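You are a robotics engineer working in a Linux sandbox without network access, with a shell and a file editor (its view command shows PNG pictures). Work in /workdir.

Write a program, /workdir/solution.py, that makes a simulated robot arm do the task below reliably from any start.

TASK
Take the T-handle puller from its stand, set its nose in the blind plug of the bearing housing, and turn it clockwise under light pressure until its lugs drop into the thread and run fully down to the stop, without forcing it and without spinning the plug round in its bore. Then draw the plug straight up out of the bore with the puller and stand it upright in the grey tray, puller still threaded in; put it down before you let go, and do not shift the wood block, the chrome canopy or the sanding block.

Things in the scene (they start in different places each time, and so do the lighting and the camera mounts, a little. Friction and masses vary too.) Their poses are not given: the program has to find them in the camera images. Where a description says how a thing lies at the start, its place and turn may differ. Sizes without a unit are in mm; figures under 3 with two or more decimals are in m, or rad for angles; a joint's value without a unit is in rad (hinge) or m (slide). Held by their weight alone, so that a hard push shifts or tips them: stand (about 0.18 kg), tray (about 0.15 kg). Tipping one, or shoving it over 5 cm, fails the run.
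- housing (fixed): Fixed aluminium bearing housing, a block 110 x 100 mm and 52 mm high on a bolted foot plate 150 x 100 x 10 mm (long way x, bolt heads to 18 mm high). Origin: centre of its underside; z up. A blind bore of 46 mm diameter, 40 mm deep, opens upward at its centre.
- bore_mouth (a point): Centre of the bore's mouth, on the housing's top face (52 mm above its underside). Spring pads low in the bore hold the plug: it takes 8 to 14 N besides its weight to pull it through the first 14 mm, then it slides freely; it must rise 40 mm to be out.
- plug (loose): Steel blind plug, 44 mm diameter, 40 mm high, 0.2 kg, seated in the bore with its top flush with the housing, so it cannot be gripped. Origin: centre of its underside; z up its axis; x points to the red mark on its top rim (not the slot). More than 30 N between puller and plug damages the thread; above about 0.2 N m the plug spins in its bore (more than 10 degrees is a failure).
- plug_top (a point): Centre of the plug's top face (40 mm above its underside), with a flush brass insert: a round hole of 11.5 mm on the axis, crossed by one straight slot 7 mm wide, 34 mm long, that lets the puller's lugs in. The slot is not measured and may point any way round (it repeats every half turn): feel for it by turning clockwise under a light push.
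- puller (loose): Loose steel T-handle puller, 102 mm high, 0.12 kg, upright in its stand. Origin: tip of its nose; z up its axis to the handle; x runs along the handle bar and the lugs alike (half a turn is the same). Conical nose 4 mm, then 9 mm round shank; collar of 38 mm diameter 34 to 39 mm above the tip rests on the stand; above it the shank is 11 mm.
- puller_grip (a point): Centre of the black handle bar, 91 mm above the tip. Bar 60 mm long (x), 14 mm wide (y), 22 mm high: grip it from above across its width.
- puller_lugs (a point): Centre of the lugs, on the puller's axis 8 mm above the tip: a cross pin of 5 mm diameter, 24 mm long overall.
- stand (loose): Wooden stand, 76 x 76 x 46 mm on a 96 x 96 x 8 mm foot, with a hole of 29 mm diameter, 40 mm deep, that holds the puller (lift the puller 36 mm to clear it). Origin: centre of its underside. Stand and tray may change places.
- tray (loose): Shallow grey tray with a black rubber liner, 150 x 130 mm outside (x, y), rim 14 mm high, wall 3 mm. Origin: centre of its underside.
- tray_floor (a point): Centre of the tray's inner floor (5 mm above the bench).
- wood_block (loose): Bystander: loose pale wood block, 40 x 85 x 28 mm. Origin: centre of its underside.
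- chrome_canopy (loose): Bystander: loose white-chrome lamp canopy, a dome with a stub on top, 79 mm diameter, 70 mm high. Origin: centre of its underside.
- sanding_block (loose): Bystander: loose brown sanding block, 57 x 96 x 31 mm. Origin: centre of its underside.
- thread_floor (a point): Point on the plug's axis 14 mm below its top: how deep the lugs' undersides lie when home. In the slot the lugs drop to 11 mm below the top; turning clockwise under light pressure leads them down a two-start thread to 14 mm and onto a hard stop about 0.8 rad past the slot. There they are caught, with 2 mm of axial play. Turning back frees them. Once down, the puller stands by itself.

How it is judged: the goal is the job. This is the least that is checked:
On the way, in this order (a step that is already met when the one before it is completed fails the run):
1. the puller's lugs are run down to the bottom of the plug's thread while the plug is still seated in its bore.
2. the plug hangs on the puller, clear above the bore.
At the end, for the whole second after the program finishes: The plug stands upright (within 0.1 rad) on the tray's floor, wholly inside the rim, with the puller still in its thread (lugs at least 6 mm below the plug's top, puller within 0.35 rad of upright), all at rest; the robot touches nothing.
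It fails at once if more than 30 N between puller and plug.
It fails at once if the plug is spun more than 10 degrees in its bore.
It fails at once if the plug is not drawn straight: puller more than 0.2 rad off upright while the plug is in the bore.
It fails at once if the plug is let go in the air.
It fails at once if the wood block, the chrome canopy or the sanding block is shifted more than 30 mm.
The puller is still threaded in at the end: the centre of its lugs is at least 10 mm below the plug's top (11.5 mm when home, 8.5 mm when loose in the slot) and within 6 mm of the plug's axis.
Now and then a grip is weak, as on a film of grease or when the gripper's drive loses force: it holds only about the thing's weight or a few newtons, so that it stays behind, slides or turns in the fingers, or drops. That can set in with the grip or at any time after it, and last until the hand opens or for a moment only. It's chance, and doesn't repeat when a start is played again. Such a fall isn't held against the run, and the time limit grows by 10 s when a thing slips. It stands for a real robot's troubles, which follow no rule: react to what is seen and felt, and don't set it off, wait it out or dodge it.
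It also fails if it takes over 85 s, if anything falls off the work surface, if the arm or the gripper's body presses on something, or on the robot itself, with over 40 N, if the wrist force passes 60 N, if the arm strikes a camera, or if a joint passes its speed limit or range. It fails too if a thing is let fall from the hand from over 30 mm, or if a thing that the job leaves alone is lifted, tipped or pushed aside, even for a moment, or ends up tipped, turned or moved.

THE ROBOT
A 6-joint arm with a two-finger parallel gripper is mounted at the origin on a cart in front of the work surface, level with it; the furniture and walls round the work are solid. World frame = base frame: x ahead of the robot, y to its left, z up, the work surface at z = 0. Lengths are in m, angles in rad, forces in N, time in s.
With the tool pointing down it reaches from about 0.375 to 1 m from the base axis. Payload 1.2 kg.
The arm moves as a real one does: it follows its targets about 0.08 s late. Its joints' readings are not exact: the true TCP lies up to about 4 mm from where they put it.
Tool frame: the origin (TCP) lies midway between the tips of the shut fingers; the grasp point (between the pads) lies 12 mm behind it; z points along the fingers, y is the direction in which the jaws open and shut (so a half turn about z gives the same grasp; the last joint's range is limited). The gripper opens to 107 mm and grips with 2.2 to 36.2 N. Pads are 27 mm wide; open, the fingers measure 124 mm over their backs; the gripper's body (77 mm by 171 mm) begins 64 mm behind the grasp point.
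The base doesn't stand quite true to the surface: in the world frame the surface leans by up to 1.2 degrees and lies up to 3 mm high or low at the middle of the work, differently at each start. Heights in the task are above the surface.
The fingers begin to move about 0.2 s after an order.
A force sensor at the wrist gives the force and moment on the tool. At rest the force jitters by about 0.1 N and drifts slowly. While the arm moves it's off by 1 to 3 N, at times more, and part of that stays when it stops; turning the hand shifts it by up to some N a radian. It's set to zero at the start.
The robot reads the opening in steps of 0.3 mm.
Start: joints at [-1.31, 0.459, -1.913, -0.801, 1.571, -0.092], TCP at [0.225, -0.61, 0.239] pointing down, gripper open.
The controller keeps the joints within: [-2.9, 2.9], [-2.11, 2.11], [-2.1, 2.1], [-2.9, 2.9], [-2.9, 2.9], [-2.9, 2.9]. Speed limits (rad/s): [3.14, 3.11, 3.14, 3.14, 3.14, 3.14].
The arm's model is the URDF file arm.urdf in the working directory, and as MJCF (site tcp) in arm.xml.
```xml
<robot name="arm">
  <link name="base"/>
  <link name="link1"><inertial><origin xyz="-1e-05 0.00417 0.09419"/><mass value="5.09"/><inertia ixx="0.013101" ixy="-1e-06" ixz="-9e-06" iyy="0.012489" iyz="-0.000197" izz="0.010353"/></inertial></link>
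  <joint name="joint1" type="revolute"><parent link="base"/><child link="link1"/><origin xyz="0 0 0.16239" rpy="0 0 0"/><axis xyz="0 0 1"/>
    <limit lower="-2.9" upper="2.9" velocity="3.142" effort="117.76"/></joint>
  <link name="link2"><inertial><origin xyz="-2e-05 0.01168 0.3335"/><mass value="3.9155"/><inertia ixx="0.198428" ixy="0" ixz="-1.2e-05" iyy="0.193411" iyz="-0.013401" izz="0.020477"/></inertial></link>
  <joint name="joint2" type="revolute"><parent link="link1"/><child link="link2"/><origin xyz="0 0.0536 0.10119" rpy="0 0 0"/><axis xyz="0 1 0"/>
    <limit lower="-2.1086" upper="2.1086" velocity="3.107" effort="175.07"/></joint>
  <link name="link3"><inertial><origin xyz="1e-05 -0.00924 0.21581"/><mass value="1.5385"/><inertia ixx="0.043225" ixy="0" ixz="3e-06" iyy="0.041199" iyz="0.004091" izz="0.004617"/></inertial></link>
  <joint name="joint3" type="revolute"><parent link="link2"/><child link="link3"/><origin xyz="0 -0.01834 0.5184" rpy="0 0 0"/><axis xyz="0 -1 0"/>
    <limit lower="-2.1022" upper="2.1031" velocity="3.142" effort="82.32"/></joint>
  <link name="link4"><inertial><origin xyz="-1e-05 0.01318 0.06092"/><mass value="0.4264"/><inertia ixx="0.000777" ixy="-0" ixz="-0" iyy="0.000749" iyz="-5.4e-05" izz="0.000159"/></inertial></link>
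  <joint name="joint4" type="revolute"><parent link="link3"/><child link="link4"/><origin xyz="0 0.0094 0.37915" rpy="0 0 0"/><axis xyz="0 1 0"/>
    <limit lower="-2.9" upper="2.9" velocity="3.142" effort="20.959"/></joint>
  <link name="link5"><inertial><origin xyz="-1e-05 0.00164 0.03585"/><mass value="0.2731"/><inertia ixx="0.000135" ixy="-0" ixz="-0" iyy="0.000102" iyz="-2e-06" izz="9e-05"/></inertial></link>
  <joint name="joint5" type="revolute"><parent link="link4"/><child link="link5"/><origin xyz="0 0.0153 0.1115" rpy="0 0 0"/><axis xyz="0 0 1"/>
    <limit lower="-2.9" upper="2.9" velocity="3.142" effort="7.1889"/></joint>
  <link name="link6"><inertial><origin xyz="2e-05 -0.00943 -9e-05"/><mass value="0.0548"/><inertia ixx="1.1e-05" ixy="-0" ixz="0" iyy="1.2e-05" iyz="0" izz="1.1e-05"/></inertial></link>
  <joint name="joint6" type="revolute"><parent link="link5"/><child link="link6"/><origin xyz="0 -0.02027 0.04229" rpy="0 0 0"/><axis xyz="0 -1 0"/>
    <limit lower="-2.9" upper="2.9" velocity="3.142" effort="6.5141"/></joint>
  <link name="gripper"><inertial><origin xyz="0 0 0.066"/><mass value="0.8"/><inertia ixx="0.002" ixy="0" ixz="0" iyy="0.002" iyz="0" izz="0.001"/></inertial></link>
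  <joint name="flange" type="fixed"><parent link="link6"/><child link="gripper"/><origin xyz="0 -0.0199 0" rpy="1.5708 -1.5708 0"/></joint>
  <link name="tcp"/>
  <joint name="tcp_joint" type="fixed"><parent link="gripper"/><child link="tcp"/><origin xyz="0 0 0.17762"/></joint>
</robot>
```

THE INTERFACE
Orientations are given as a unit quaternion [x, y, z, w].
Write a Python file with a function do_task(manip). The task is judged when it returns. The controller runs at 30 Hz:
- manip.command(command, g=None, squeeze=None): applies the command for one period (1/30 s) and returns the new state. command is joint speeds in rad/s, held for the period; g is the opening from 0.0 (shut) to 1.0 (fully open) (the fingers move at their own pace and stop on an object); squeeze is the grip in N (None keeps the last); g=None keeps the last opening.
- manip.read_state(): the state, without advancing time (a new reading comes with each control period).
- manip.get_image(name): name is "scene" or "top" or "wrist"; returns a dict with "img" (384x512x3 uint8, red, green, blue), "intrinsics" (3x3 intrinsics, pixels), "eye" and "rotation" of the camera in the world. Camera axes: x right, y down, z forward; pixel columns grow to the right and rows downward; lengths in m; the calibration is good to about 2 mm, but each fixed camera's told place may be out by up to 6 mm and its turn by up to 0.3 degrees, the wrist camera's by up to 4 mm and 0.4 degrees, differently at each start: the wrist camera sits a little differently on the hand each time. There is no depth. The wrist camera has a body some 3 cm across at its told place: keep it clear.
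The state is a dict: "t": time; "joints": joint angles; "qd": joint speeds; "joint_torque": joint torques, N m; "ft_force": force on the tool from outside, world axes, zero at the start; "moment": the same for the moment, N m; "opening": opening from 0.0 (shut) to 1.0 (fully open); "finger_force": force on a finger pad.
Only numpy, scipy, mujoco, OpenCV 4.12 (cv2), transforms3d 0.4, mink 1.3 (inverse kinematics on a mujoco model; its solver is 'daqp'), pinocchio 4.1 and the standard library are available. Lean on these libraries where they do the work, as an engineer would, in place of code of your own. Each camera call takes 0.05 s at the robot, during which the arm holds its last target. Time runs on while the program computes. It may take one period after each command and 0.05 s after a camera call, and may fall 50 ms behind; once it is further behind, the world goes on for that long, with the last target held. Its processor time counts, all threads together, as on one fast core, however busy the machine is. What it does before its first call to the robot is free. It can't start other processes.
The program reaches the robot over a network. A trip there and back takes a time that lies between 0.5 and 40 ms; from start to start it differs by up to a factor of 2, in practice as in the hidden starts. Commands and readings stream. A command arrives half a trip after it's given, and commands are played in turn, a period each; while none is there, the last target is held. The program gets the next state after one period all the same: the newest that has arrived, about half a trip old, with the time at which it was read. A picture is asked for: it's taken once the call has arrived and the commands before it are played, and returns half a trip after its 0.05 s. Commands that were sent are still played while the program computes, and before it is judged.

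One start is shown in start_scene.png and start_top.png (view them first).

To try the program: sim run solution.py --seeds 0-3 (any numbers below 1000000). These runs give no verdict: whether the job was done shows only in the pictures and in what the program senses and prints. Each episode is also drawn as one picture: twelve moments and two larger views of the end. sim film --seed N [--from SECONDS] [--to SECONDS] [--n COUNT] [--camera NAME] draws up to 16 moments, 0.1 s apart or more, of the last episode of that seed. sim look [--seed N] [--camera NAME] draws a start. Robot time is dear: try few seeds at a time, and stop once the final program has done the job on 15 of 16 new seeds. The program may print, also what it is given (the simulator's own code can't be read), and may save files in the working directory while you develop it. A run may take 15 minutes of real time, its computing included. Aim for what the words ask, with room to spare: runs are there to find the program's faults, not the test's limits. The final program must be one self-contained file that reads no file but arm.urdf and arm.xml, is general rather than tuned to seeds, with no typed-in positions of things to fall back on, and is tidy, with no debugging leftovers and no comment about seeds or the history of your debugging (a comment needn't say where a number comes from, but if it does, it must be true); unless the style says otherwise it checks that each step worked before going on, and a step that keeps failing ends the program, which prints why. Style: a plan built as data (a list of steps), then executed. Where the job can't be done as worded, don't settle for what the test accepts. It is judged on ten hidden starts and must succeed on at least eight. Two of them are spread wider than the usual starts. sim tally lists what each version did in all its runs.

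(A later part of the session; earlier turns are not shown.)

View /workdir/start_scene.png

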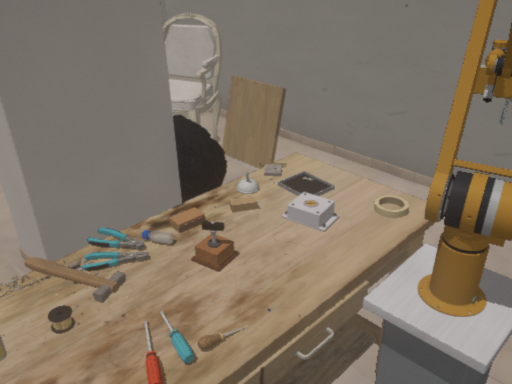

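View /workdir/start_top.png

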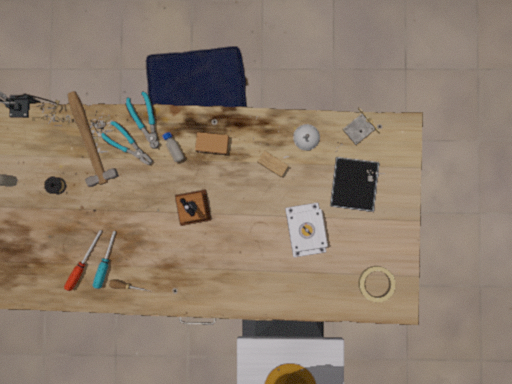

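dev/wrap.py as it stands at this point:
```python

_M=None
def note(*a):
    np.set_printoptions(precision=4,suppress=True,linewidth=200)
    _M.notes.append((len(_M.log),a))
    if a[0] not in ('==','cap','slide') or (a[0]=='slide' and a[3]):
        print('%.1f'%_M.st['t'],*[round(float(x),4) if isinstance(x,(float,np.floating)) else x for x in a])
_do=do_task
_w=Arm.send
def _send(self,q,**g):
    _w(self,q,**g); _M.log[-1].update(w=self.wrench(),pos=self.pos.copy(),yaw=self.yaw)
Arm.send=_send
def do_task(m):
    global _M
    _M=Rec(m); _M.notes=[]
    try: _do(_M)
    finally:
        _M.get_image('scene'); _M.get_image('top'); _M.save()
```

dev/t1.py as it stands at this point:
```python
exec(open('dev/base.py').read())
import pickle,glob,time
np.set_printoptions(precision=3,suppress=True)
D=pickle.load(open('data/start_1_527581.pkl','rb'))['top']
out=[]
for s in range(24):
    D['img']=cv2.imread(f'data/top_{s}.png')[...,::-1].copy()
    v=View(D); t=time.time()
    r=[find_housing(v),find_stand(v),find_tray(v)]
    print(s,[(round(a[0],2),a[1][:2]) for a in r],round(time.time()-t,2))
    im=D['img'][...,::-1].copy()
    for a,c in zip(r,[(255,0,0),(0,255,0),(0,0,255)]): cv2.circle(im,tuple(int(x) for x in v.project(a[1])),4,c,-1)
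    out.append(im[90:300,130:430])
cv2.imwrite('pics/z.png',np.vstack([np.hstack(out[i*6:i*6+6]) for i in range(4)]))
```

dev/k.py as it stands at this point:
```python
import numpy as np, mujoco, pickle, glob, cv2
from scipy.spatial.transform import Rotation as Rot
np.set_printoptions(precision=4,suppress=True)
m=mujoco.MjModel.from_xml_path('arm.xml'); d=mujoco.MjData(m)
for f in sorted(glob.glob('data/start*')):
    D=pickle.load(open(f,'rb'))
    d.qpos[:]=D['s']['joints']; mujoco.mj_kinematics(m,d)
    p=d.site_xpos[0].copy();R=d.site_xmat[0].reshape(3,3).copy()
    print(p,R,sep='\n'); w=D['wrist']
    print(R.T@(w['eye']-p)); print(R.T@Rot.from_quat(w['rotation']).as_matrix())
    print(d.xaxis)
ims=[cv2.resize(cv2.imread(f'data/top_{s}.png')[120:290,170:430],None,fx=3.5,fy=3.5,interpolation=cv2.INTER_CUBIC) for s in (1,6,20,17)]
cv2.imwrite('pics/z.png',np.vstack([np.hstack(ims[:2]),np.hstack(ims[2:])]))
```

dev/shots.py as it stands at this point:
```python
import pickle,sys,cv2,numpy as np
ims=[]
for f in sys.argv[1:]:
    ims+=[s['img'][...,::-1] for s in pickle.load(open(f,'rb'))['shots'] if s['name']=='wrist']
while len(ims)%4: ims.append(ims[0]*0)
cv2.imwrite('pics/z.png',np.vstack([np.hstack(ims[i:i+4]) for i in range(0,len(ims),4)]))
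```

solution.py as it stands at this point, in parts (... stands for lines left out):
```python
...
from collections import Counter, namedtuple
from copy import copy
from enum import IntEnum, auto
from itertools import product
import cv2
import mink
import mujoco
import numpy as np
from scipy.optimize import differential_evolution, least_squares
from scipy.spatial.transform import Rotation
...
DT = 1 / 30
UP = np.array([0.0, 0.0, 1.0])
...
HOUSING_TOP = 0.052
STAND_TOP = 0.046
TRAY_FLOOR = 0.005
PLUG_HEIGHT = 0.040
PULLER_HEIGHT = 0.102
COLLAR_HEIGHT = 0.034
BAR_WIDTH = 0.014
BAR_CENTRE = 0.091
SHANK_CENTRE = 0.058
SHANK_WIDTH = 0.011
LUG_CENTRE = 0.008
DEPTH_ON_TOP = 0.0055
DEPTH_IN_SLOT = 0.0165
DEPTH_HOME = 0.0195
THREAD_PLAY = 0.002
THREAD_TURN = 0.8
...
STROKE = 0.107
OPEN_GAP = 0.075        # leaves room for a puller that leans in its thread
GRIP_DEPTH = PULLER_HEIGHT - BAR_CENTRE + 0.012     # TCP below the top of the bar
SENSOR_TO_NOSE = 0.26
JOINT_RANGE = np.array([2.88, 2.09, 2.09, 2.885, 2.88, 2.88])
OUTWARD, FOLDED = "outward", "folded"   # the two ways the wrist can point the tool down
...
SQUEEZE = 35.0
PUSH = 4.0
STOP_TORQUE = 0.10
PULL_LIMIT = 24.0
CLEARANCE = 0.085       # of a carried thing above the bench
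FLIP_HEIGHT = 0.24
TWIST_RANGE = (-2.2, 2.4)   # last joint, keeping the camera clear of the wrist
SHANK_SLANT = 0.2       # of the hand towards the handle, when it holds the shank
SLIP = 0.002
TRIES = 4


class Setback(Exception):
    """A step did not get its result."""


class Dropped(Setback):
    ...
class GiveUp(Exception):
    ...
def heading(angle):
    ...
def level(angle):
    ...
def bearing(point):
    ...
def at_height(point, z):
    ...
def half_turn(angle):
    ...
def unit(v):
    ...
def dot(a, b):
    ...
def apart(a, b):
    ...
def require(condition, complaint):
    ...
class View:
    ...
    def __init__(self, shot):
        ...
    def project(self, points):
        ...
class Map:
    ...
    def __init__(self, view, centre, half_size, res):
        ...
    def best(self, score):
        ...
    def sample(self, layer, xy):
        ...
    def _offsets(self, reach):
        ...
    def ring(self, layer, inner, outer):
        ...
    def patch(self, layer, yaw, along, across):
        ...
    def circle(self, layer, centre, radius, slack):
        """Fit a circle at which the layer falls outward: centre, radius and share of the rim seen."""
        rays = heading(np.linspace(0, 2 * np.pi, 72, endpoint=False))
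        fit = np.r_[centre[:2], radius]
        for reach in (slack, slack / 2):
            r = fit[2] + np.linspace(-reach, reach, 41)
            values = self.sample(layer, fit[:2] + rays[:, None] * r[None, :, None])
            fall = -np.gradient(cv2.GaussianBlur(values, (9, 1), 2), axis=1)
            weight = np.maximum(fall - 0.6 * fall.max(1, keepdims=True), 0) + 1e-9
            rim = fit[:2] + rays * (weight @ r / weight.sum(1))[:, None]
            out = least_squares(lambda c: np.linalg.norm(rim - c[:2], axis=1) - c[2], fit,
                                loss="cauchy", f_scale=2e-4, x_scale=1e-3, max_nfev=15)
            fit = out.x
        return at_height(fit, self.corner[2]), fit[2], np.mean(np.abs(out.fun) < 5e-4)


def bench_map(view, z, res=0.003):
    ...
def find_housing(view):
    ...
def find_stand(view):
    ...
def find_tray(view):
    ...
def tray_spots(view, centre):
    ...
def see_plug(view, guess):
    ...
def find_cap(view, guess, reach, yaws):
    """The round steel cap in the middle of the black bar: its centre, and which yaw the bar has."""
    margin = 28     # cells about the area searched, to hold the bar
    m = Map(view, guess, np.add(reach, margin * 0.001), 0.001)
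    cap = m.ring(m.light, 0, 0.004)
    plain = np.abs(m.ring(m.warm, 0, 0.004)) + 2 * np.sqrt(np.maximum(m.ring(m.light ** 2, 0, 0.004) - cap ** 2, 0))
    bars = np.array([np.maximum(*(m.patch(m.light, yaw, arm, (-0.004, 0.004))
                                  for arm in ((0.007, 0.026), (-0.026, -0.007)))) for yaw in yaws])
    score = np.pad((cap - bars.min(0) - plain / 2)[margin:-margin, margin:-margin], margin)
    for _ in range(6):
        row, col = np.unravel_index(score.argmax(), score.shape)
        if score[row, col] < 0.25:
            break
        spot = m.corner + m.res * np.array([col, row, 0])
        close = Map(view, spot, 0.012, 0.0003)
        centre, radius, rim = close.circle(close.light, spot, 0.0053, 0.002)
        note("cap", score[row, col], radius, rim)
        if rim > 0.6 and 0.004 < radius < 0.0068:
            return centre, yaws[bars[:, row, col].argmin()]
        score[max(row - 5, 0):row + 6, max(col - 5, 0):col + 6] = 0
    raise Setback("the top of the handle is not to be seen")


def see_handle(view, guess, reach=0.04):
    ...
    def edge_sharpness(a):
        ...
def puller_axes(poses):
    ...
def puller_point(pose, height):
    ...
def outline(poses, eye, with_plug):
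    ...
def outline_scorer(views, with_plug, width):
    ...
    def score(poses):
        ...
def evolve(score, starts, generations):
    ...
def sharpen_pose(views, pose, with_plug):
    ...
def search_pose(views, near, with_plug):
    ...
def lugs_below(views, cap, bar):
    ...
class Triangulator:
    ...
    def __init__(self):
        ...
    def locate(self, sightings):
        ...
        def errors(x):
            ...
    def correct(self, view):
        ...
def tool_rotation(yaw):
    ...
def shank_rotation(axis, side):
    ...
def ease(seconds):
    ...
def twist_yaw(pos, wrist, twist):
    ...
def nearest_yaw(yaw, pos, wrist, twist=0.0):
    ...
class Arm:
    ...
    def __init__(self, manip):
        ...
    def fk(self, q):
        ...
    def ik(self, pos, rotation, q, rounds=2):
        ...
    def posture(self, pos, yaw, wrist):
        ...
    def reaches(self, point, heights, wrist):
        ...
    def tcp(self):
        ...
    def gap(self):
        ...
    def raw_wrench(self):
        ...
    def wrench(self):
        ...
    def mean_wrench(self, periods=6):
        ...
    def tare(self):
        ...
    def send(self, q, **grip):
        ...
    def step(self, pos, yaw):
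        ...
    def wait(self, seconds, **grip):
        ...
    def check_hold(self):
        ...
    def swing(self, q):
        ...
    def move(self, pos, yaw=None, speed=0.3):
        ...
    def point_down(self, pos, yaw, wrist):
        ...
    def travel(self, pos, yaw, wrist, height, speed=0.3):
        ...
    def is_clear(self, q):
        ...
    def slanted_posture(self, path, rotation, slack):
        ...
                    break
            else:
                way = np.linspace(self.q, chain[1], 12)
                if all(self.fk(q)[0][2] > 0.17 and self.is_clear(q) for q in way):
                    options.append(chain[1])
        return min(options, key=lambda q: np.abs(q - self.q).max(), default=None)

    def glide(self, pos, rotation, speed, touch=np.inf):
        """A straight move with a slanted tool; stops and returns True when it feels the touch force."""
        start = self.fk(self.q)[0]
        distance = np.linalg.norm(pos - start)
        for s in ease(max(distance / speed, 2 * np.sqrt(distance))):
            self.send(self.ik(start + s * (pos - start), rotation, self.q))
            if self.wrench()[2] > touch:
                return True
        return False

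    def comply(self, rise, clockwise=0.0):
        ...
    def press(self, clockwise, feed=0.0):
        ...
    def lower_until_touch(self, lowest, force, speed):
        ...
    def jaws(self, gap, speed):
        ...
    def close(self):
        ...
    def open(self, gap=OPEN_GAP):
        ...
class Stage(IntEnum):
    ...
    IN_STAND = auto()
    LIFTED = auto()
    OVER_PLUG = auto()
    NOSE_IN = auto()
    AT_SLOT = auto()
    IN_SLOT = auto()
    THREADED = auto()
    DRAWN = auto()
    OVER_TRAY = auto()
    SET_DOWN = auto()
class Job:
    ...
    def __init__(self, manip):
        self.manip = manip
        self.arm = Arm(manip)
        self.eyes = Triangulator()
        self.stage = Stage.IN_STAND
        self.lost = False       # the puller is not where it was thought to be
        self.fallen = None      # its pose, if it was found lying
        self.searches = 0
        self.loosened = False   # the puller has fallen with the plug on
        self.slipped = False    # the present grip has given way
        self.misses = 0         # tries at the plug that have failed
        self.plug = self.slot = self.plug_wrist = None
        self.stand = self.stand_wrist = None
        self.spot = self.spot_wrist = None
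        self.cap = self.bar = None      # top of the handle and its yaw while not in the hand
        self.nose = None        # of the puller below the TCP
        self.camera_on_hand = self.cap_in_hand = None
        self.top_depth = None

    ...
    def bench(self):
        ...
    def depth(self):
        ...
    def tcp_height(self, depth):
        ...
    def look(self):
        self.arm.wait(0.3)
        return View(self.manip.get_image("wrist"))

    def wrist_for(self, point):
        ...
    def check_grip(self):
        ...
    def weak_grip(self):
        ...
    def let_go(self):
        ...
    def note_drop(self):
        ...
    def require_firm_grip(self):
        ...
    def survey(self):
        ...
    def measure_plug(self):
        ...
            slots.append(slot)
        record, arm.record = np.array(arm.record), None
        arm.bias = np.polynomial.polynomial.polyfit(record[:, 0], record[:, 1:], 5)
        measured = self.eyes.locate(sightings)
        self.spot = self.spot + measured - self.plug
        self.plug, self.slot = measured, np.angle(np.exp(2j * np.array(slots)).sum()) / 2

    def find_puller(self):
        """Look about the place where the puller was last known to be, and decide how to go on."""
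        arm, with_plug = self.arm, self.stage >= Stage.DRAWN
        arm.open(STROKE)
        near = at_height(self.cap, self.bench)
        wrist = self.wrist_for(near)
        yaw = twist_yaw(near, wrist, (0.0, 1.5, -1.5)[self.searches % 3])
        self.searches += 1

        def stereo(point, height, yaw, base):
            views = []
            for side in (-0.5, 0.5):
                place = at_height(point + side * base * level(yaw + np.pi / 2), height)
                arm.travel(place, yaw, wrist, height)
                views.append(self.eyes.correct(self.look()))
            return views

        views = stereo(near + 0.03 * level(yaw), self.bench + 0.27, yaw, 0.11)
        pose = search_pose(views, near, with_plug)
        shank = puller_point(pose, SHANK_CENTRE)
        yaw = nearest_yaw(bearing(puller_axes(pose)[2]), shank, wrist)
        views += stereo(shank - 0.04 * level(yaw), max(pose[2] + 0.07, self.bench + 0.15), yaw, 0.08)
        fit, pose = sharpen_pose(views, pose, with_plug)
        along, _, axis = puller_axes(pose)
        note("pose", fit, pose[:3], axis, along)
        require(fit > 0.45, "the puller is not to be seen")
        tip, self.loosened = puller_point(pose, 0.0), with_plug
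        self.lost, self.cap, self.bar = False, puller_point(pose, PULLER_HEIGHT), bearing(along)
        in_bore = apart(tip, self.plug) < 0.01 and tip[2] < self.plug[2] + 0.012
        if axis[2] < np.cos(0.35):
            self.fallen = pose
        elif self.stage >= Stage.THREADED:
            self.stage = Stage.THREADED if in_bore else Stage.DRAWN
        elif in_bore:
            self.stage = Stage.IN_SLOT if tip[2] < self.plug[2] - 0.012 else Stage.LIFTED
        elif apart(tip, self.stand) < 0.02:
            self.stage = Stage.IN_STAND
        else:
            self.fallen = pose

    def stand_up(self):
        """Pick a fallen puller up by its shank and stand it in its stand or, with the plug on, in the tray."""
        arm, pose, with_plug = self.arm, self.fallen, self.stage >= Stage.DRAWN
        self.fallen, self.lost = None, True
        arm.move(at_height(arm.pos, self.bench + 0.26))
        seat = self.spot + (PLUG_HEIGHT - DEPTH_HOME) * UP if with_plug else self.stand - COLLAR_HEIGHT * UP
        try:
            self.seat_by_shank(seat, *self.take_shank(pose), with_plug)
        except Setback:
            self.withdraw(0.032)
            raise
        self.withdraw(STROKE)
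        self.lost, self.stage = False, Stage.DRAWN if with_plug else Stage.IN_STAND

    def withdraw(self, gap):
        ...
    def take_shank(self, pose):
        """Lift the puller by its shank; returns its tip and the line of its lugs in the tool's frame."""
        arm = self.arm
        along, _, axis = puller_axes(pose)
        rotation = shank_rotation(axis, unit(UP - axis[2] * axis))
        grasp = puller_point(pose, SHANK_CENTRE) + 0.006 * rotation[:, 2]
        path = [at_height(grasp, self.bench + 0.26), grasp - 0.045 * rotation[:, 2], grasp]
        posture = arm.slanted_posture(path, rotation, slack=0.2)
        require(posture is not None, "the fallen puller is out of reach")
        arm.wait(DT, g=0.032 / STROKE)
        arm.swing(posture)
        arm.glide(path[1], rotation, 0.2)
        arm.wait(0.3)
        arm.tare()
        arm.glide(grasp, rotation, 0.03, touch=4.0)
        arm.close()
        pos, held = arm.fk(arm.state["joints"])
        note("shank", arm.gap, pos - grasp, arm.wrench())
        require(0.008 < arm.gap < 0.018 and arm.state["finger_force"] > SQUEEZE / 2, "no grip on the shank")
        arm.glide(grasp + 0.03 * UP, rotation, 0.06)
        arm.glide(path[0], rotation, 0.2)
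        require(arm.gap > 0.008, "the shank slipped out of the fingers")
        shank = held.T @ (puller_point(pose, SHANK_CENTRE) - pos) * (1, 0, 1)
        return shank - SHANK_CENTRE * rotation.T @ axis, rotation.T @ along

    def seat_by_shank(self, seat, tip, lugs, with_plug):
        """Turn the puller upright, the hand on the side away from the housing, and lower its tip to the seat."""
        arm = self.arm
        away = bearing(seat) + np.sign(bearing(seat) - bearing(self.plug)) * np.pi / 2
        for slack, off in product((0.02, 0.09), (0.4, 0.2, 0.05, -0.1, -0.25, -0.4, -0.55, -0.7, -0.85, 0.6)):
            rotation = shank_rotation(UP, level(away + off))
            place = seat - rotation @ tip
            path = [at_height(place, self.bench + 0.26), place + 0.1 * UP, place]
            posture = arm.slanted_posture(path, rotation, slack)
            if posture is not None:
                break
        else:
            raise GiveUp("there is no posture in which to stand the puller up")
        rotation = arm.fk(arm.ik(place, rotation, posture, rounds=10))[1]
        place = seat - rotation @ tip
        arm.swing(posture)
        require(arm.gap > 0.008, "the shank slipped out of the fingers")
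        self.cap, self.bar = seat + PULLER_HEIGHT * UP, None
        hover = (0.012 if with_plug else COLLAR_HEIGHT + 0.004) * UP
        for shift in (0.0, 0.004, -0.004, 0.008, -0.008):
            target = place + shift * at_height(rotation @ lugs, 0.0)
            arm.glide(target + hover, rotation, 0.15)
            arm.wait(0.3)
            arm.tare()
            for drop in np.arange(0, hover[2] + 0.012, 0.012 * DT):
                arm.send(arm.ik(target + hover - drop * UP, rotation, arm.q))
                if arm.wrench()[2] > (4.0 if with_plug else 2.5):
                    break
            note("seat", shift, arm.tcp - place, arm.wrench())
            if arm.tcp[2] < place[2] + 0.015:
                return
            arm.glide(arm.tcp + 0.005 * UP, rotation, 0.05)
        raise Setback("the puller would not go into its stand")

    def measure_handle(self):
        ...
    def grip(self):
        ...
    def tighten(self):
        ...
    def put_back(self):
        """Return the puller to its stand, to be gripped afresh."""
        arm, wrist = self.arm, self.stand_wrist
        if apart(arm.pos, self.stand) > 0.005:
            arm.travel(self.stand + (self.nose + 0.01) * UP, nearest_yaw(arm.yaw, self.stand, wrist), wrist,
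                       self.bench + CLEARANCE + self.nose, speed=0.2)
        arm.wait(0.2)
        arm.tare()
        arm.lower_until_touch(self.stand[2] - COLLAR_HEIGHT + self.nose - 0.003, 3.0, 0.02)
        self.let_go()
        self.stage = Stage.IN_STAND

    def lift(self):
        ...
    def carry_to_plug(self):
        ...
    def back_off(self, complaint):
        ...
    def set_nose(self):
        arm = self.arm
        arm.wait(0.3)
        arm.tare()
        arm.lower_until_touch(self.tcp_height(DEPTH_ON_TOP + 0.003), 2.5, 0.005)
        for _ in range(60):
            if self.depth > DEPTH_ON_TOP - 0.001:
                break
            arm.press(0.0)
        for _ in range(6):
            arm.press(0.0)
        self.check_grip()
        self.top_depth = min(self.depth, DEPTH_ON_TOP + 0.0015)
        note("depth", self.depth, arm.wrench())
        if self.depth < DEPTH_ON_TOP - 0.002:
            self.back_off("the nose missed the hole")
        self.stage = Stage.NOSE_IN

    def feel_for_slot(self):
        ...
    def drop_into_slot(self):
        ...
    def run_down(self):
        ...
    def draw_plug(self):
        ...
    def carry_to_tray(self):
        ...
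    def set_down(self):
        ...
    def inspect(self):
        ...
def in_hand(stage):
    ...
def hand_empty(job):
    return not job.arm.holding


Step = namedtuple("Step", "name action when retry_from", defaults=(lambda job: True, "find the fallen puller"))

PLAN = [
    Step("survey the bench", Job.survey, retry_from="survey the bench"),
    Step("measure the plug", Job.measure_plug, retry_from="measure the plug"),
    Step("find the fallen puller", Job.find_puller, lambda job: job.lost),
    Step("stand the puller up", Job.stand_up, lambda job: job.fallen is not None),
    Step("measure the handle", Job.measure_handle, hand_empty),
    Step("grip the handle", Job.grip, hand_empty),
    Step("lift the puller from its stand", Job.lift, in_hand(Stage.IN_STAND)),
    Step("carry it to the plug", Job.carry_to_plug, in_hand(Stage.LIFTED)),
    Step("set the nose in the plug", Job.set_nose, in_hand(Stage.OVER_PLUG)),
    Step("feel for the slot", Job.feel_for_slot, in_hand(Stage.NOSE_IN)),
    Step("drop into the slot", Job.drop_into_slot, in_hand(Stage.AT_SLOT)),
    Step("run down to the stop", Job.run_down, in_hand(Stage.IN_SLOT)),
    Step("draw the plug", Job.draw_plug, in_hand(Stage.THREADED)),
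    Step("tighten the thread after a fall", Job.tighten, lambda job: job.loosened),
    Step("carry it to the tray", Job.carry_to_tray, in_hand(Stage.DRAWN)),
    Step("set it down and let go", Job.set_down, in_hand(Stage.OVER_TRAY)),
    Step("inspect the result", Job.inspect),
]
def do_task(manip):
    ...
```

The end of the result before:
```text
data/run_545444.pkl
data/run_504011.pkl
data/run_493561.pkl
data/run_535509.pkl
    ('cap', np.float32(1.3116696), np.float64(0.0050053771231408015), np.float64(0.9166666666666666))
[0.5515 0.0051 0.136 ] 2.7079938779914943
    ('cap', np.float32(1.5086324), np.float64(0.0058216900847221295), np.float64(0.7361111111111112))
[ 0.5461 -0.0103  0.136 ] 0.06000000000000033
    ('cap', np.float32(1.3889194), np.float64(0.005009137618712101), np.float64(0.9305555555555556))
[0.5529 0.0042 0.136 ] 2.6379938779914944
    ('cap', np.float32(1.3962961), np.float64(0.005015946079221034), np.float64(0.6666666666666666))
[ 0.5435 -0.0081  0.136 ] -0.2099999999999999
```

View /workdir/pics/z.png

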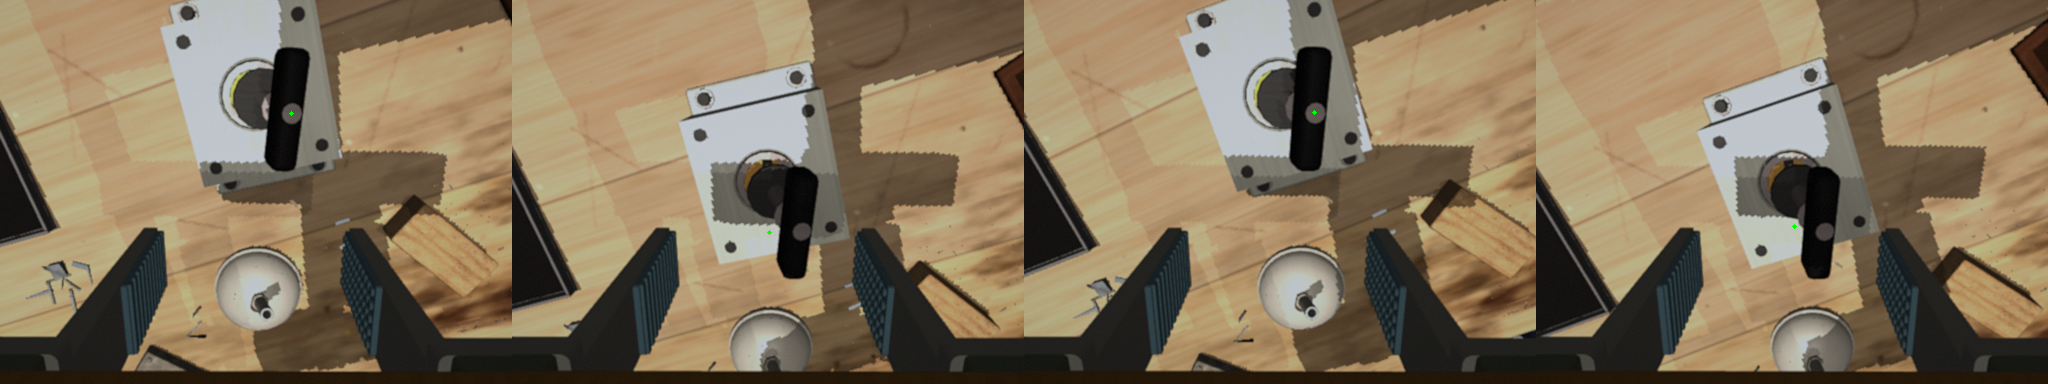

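```bash
cd /workdir; python3 - <<'E'
exec(open('dev/ed.py').read())
rep('''        return at_height(fit, self.corner[2]), fit[2], np.mean(np.abs(out.fun) < 5e-4)''','''        seen = (np.abs(out.fun) < 5e-4) & (fall.max(1) * 40 / (2 * reach) > MIN_EDGE)
        return at_height(fit, self.corner[2]), fit[2], seen.mean()''')
rep("SLIP = 0.002\n","SLIP = 0.002\nMIN_EDGE = 60.0         # change of log brightness or hue per metre that counts as an edge\n")
between("    bars = np.array([np.maximum(","    for _ in range(6):",'''    stretches = ((0.007, 0.015), (0.015, 0.026), (-0.015, -0.007), (-0.026, -0.015))
    bars = np.array([np.max([m.patch(m.light, yaw, s, (-0.004, 0.004)) for s in stretches], 0) for yaw in yaws])
    bar = bars.min(0)
    score = np.minimum(cap - bar, 1.0) - plain / 2 - np.maximum(bar - np.log(60), 0)
    score = np.pad(score[margin:-margin, margin:-margin], margin)
''')
rep("self.top_depth = None","self.top_depth = DEPTH_ON_TOP")
rep('''        """A straight move with a slanted tool; stops and returns True when it feels the touch force."""
        start = self.fk(self.q)[0]
        distance = np.linalg.norm(pos - start)
        for s in ease(max(distance / speed, 2 * np.sqrt(distance))):
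            self.send(self.ik(start + s * (pos - start), rotation, self.q))
            if self.wrench()[2] > touch:
                return True
        return False
''','''        """A straight move with a slanted tool."""
        start = self.fk(self.q)[0]
        distance = np.linalg.norm(pos - start)
        for s in ease(max(distance / speed, 2 * np.sqrt(distance))):
            self.send(self.ik(start + s * (pos - start), rotation, self.q))

    def creep(self, pos, rotation, touch):
        """A slow straight move with a slanted tool, which ends early on meeting the touch force."""
        self.wait(0.3)
        self.tare()
        start = self.fk(self.q)[0]
        for p in np.linspace(start, pos, int(np.linalg.norm(pos - start) / (0.015 * DT)) + 2):
            self.send(self.ik(p, rotation, self.q))
            if np.linalg.norm(self.wrench()[:3]) > touch:
                break
''')
rep("speed, touch=np.inf):","speed):")
rep('''        arm.wait(0.3)
        arm.tare()
        arm.glide(grasp, rotation, 0.03, touch=4.0)
''','''        arm.creep(grasp, rotation, 4.0)
''')
rep("grasp - 0.045 * rotation","grasp - 0.035 * rotation")
between("            arm.wait(0.3)\n            arm.tare()\n            for drop in",'            note("seat"','''            arm.creep(target - 0.012 * UP, rotation, 4.0 if with_plug else 2.5)
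''')
rep("self.nose - 0.003, 3.0, 0.02)","self.nose - 0.003, 3.0, 0.015)")
between("    def find_puller(self):","    def stand_up(self):",'''    def stereo(self, point, yaw, wrist, base):
        """Two wrist views, with the TCP to either side of the point."""
        views = []
        for side in (-0.5, 0.5):
            self.arm.travel(point + side * base * level(yaw + np.pi / 2), yaw, wrist, point[2])
            views.append(self.look())
        return views

    def find_puller(self):
        """Look about the place where the puller was last known to be, and decide how to go on."""
        with_plug = self.loosened = self.stage >= Stage.DRAWN
        self.arm.wait(DT, g=1.0)
        near = at_height(self.cap, self.bench)
        wrist = self.wrist_for(near)
        yaw = twist_yaw(near, wrist, (0.0, 1.5, -1.5)[self.searches % 3])
        self.searches += 1
        views = self.stereo(near + 0.27 * UP + 0.02 * level(yaw), yaw, wrist, 0.11)
        if not self.found_standing(views, near):
            pose = search_pose([self.eyes.correct(view) for view in views], near, with_plug)
            shank = at_height(puller_point(pose, SHANK_CENTRE), max(pose[2] + 0.07, self.bench + 0.16))
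            yaw = nearest_yaw(bearing(puller_axes(pose)[2]), shank, wrist)
            views += self.stereo(shank - 0.04 * level(yaw), yaw, wrist, 0.08)
            fit, pose = sharpen_pose([self.eyes.correct(view) for view in views], pose, with_plug)
            note("pose", fit, pose[:3], puller_axes(pose)[2], puller_axes(pose)[0])
            require(fit > 0.58, "the puller is not to be seen")
            self.fallen, self.cap = pose, puller_point(pose, PULLER_HEIGHT)
        self.lost = False

    def found_standing(self, views, near):
        """Whether the puller stands somewhere from which the job can go on; if so, sets the stage."""
        try:
            seen = [see_handle(view, near + 0.125 * UP, reach=0.13) for view in views]
            cap = self.eyes.locate([(view, centre) for view, (centre, _) in zip(views, seen)])
        except Setback:
            return False
        depth = self.plug[2] - (cap[2] - PULLER_HEIGHT)
        over_bore = apart(cap, self.plug) < 0.025
        if cap[2] < self.bench + 0.1:
            return False
        if self.stage >= Stage.THREADED:
            self.stage = Stage.THREADED if over_bore and depth > -0.012 else Stage.DRAWN
        elif over_bore:
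            self.stage = Stage.IN_SLOT if depth > DEPTH_IN_SLOT - 0.005 else Stage.LIFTED
        elif apart(cap, self.stand) < 0.025:
            self.stage = Stage.IN_STAND
        else:
            return False
        self.cap, self.bar, self.loosened = cap, seen[-1][1], self.stage == Stage.DRAWN
        return True

''')
rep("with_plug = self.loosened = self.stage >= Stage.DRAWN\n        self.arm.wait","with_plug = self.loosened = self.stage >= Stage.THREADED\n        self.arm.wait")
rep("self.fallen, self.stage >= Stage.DRAWN","self.fallen, self.stage >= Stage.THREADED")
save()
E
python3 - <<'E'
s=open('/workdir/dev/wrap.py').read()
s=s.replace("    if a[0] not in","    if a[0] in('search','pose'): _M.save()\n    if a[0] not in")
open('/workdir/dev/wrap.py','w').write(s)
E
cat > dev/t7.py <<'E'
exec(open('solution.py').read())
import pickle,glob,time
np.set_printoptions(precision=4,suppress=True)
N=[]
note=lambda *a: N.append(a)
# replay every stored wrist picture in which the cap or the plug was sought
for f in sorted(glob.glob('data/run_*.pkl')+glob.glob('data/keep/*545444*')):
    D=pickle.load(open(f,'rb'))
    if not D.get('notes'): continue
    steps=[(i,a[1]) for i,a in D['notes'] if a[0]=='==']; loc=[(i,a[1]) for i,a in D['notes'] if a[0]=='located']
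    W=[s for s in D['shots'] if s['name']=='wrist']; out={}
    class M:
        def read_state(s): return W[0]['state']
    arm=Arm(M())
    for s in W:
        st=[n for i,n in steps if i<s['i']]
        if not st: continue
        st=st[-1]; v=View(s); N.clear()
        p,R=arm.fk(s['state']['joints'])
        try:
            if st=='measure the plug':
                m=Map(v,loc[0][1],.05,.0005);sc,c=m.best(m.ring(m.warm, 0.007, 0.016) - m.ring(m.warm, 0.019, 0.030));out.setdefault('plug',[]).append((sc,*m.circle(m.warm,c,.017,.004)[1:]));continue
            if st=='measure the handle': g=next(p for i,p in loc if i>=s['i']); c,_=see_handle(v,g); k='cap'
            elif st.startswith('inspect'): g=p-.036*UP; c,_=see_handle(v,g); k='end'
            elif s['state']['opening']<.15 and s['state']['opening']>.12:
                g=p+.023*UP; c,_=find_cap(v,g,.016,[bearing(R[:,0])]); k='hand'
            else: continue
            out.setdefault(k,[]).append((*N[-1][1:],len(N),apart(c,g)))
        except Setback as e: print('  FAIL',f,st,s['state']['t'],N)
    print(f,{k:(np.min(v,0)[:3].round(3).tolist(),np.max(v,0)[3:].round(3).tolist()) for k,v in out.items()})
E
python3 dev/t7.py
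```

```bash
cd /workdir; cat > dev/t8.py <<'E'
exec(open('solution.py').read())
import pickle
D=pickle.load(open('data/start_1_527581.pkl','rb'))['top']
rec=[]
_b=Map.best
def best(s,sc):
    v,p=_b(s,sc); c=((p-s.corner)/s.res).astype(int); t=sc.copy(); cv2.circle(t,(int(c[0]),int(c[1])),int(.07/s.res),-9,-1); rec.append((v,p,_b(s,t))); return v,p
Map.best=best
out=[];R=[]
for s in range(72):
    D['img']=cv2.imread(f'data/top_{s}.png')[...,::-1].copy(); v=View(D); row=[]
    im=D['img'][...,::-1].copy()
    for f,c in zip((find_housing,find_stand,find_tray),[(255,0,0),(0,255,0),(0,0,255)]):
        rec.clear(); p=f(v); a=max(r[0] for r in rec); b=max([r[2][0] for r in rec]+[r[0] for r in rec if apart(r[1],p)>.07])
        row+=[a,b,np.hypot(*p[:2])]; cv2.circle(im,tuple(int(x) for x in v.project(p)),4,c,-1)
    R.append(row); out.append(im[100:290,140:430])
R=np.array(R);np.set_printoptions(precision=2,suppress=True)
print(R.min(0),R.max(0),sep='\n');print([(R[:,i]-R[:,i+1]).min() for i in (0,3,6)],[(R[:,i]-R[:,i+1]).argmin() for i in (0,3,6)])
cv2.imwrite('pics/z.png',np.vstack([np.hstack(out[24+i*6:24+i*6+6]) for i in range(8)]))
E
python3 dev/t8.py
```

View /workdir/pics/z.png

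```text
data/keep/run_545444.pkl {'plug': ([0.594, 0.017, 0.889], []), 'cap': ([0.847, 0.005, 1.0], [1.0, 0.001]), 'hand': ([0.942, 0.005, 1.0], [1.0, 0.003]), 'end': ([0.956, 0.005, 1.0], [1.0, 0.015])}
data/run_492363.pkl {'plug': ([0.575, 0.017, 0.889], []), 'cap': ([0.748, 0.005, 1.0], [1.0, 0.002]), 'hand': ([0.94, 0.005, 1.0], [1.0, 0.002]), 'end': ([0.937, 0.005, 1.0], [1.0, 0.01])}
data/run_493561.pkl {'plug': ([0.667, 0.016, 0.889], []), 'cap': ([0.934, 0.005, 0.972], [1.0, 0.003]), 'hand': ([0.708, 0.005, 1.0], [1.0, 0.003]), 'end': ([0.947, 0.005, 1.0], [1.0, 0.018])}
data/run_504011.pkl {'plug': ([0.638, 0.017, 0.875], []), 'cap': ([0.885, 0.005, 0.875], [2.0, 0.01]), 'hand': ([0.9, 0.005, 1.0], [1.0, 0.004]), 'end': ([0.911, 0.005, 1.0], [1.0, 0.019])}
data/run_508129.pkl {'plug': ([0.592, 0.017, 0.889], []), 'cap': ([0.788, 0.005, 1.0], [1.0, 0.002]), 'hand': ([0.638, 0.005, 1.0], [1.0, 0.002]), 'end': ([0.929, 0.005, 1.0], [1.0, 0.018])}
data/run_512201.pkl {'plug': ([0.647, 0.016, 0.889], []), 'cap': ([0.892, 0.005, 0.875], [1.0, 0.001]), 'hand': ([0.923, 0.005, 1.0], [1.0, 0.001])}
data/run_516626.pkl {'plug': ([0.581, 0.016, 0.903], []), 'cap': ([0.707, 0.005, 1.0], [1.0, 0.001]), 'hand': ([0.79, 0.005, 1.0], [1.0, 0.009]), 'end': ([0.769, 0.005, 1.0], [2.0, 0.002])}
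data/run_531586.pkl {'plug': ([0.637, 0.017, 0.875], []), 'cap': ([0.861, 0.005, 1.0], [1.0, 0.002]), 'hand': ([0.96, 0.005, 1.0], [1.0, 0.003]), 'end': ([0.956, 0.005, 1.0], [1.0, 0.002])}
data/run_535509.pkl {'plug': ([0.653, 0.017, 0.903], []), 'cap': ([0.792, 0.005, 1.0], [1.0, 0.003]), 'hand': ([0.888, 0.005, 1.0], [1.0, 0.006])}
data/run_545444.pkl {'plug': ([0.542, 0.017, 0.889], []), 'cap': ([0.852, 0.005, 1.0], [1.0, 0.001]), 'hand': ([0.853, 0.005, 1.0], [1.0, 0.002]), 'end': ([0.944, 0.005, 1.0], [1.0, 0.001])}
```

```text
[ 0.4  -0.02  0.44  0.14  0.08  0.46  0.64  0.2   0.44]
[0.66 0.   0.69 0.3  0.21 0.71 1.69 0.48 0.71]
[np.float64(0.41756671667099), np.float64(0.02733077108860016), np.float64(0.18757343292236328)] [np.int64(32), np.int64(67), np.int64(20)]
```

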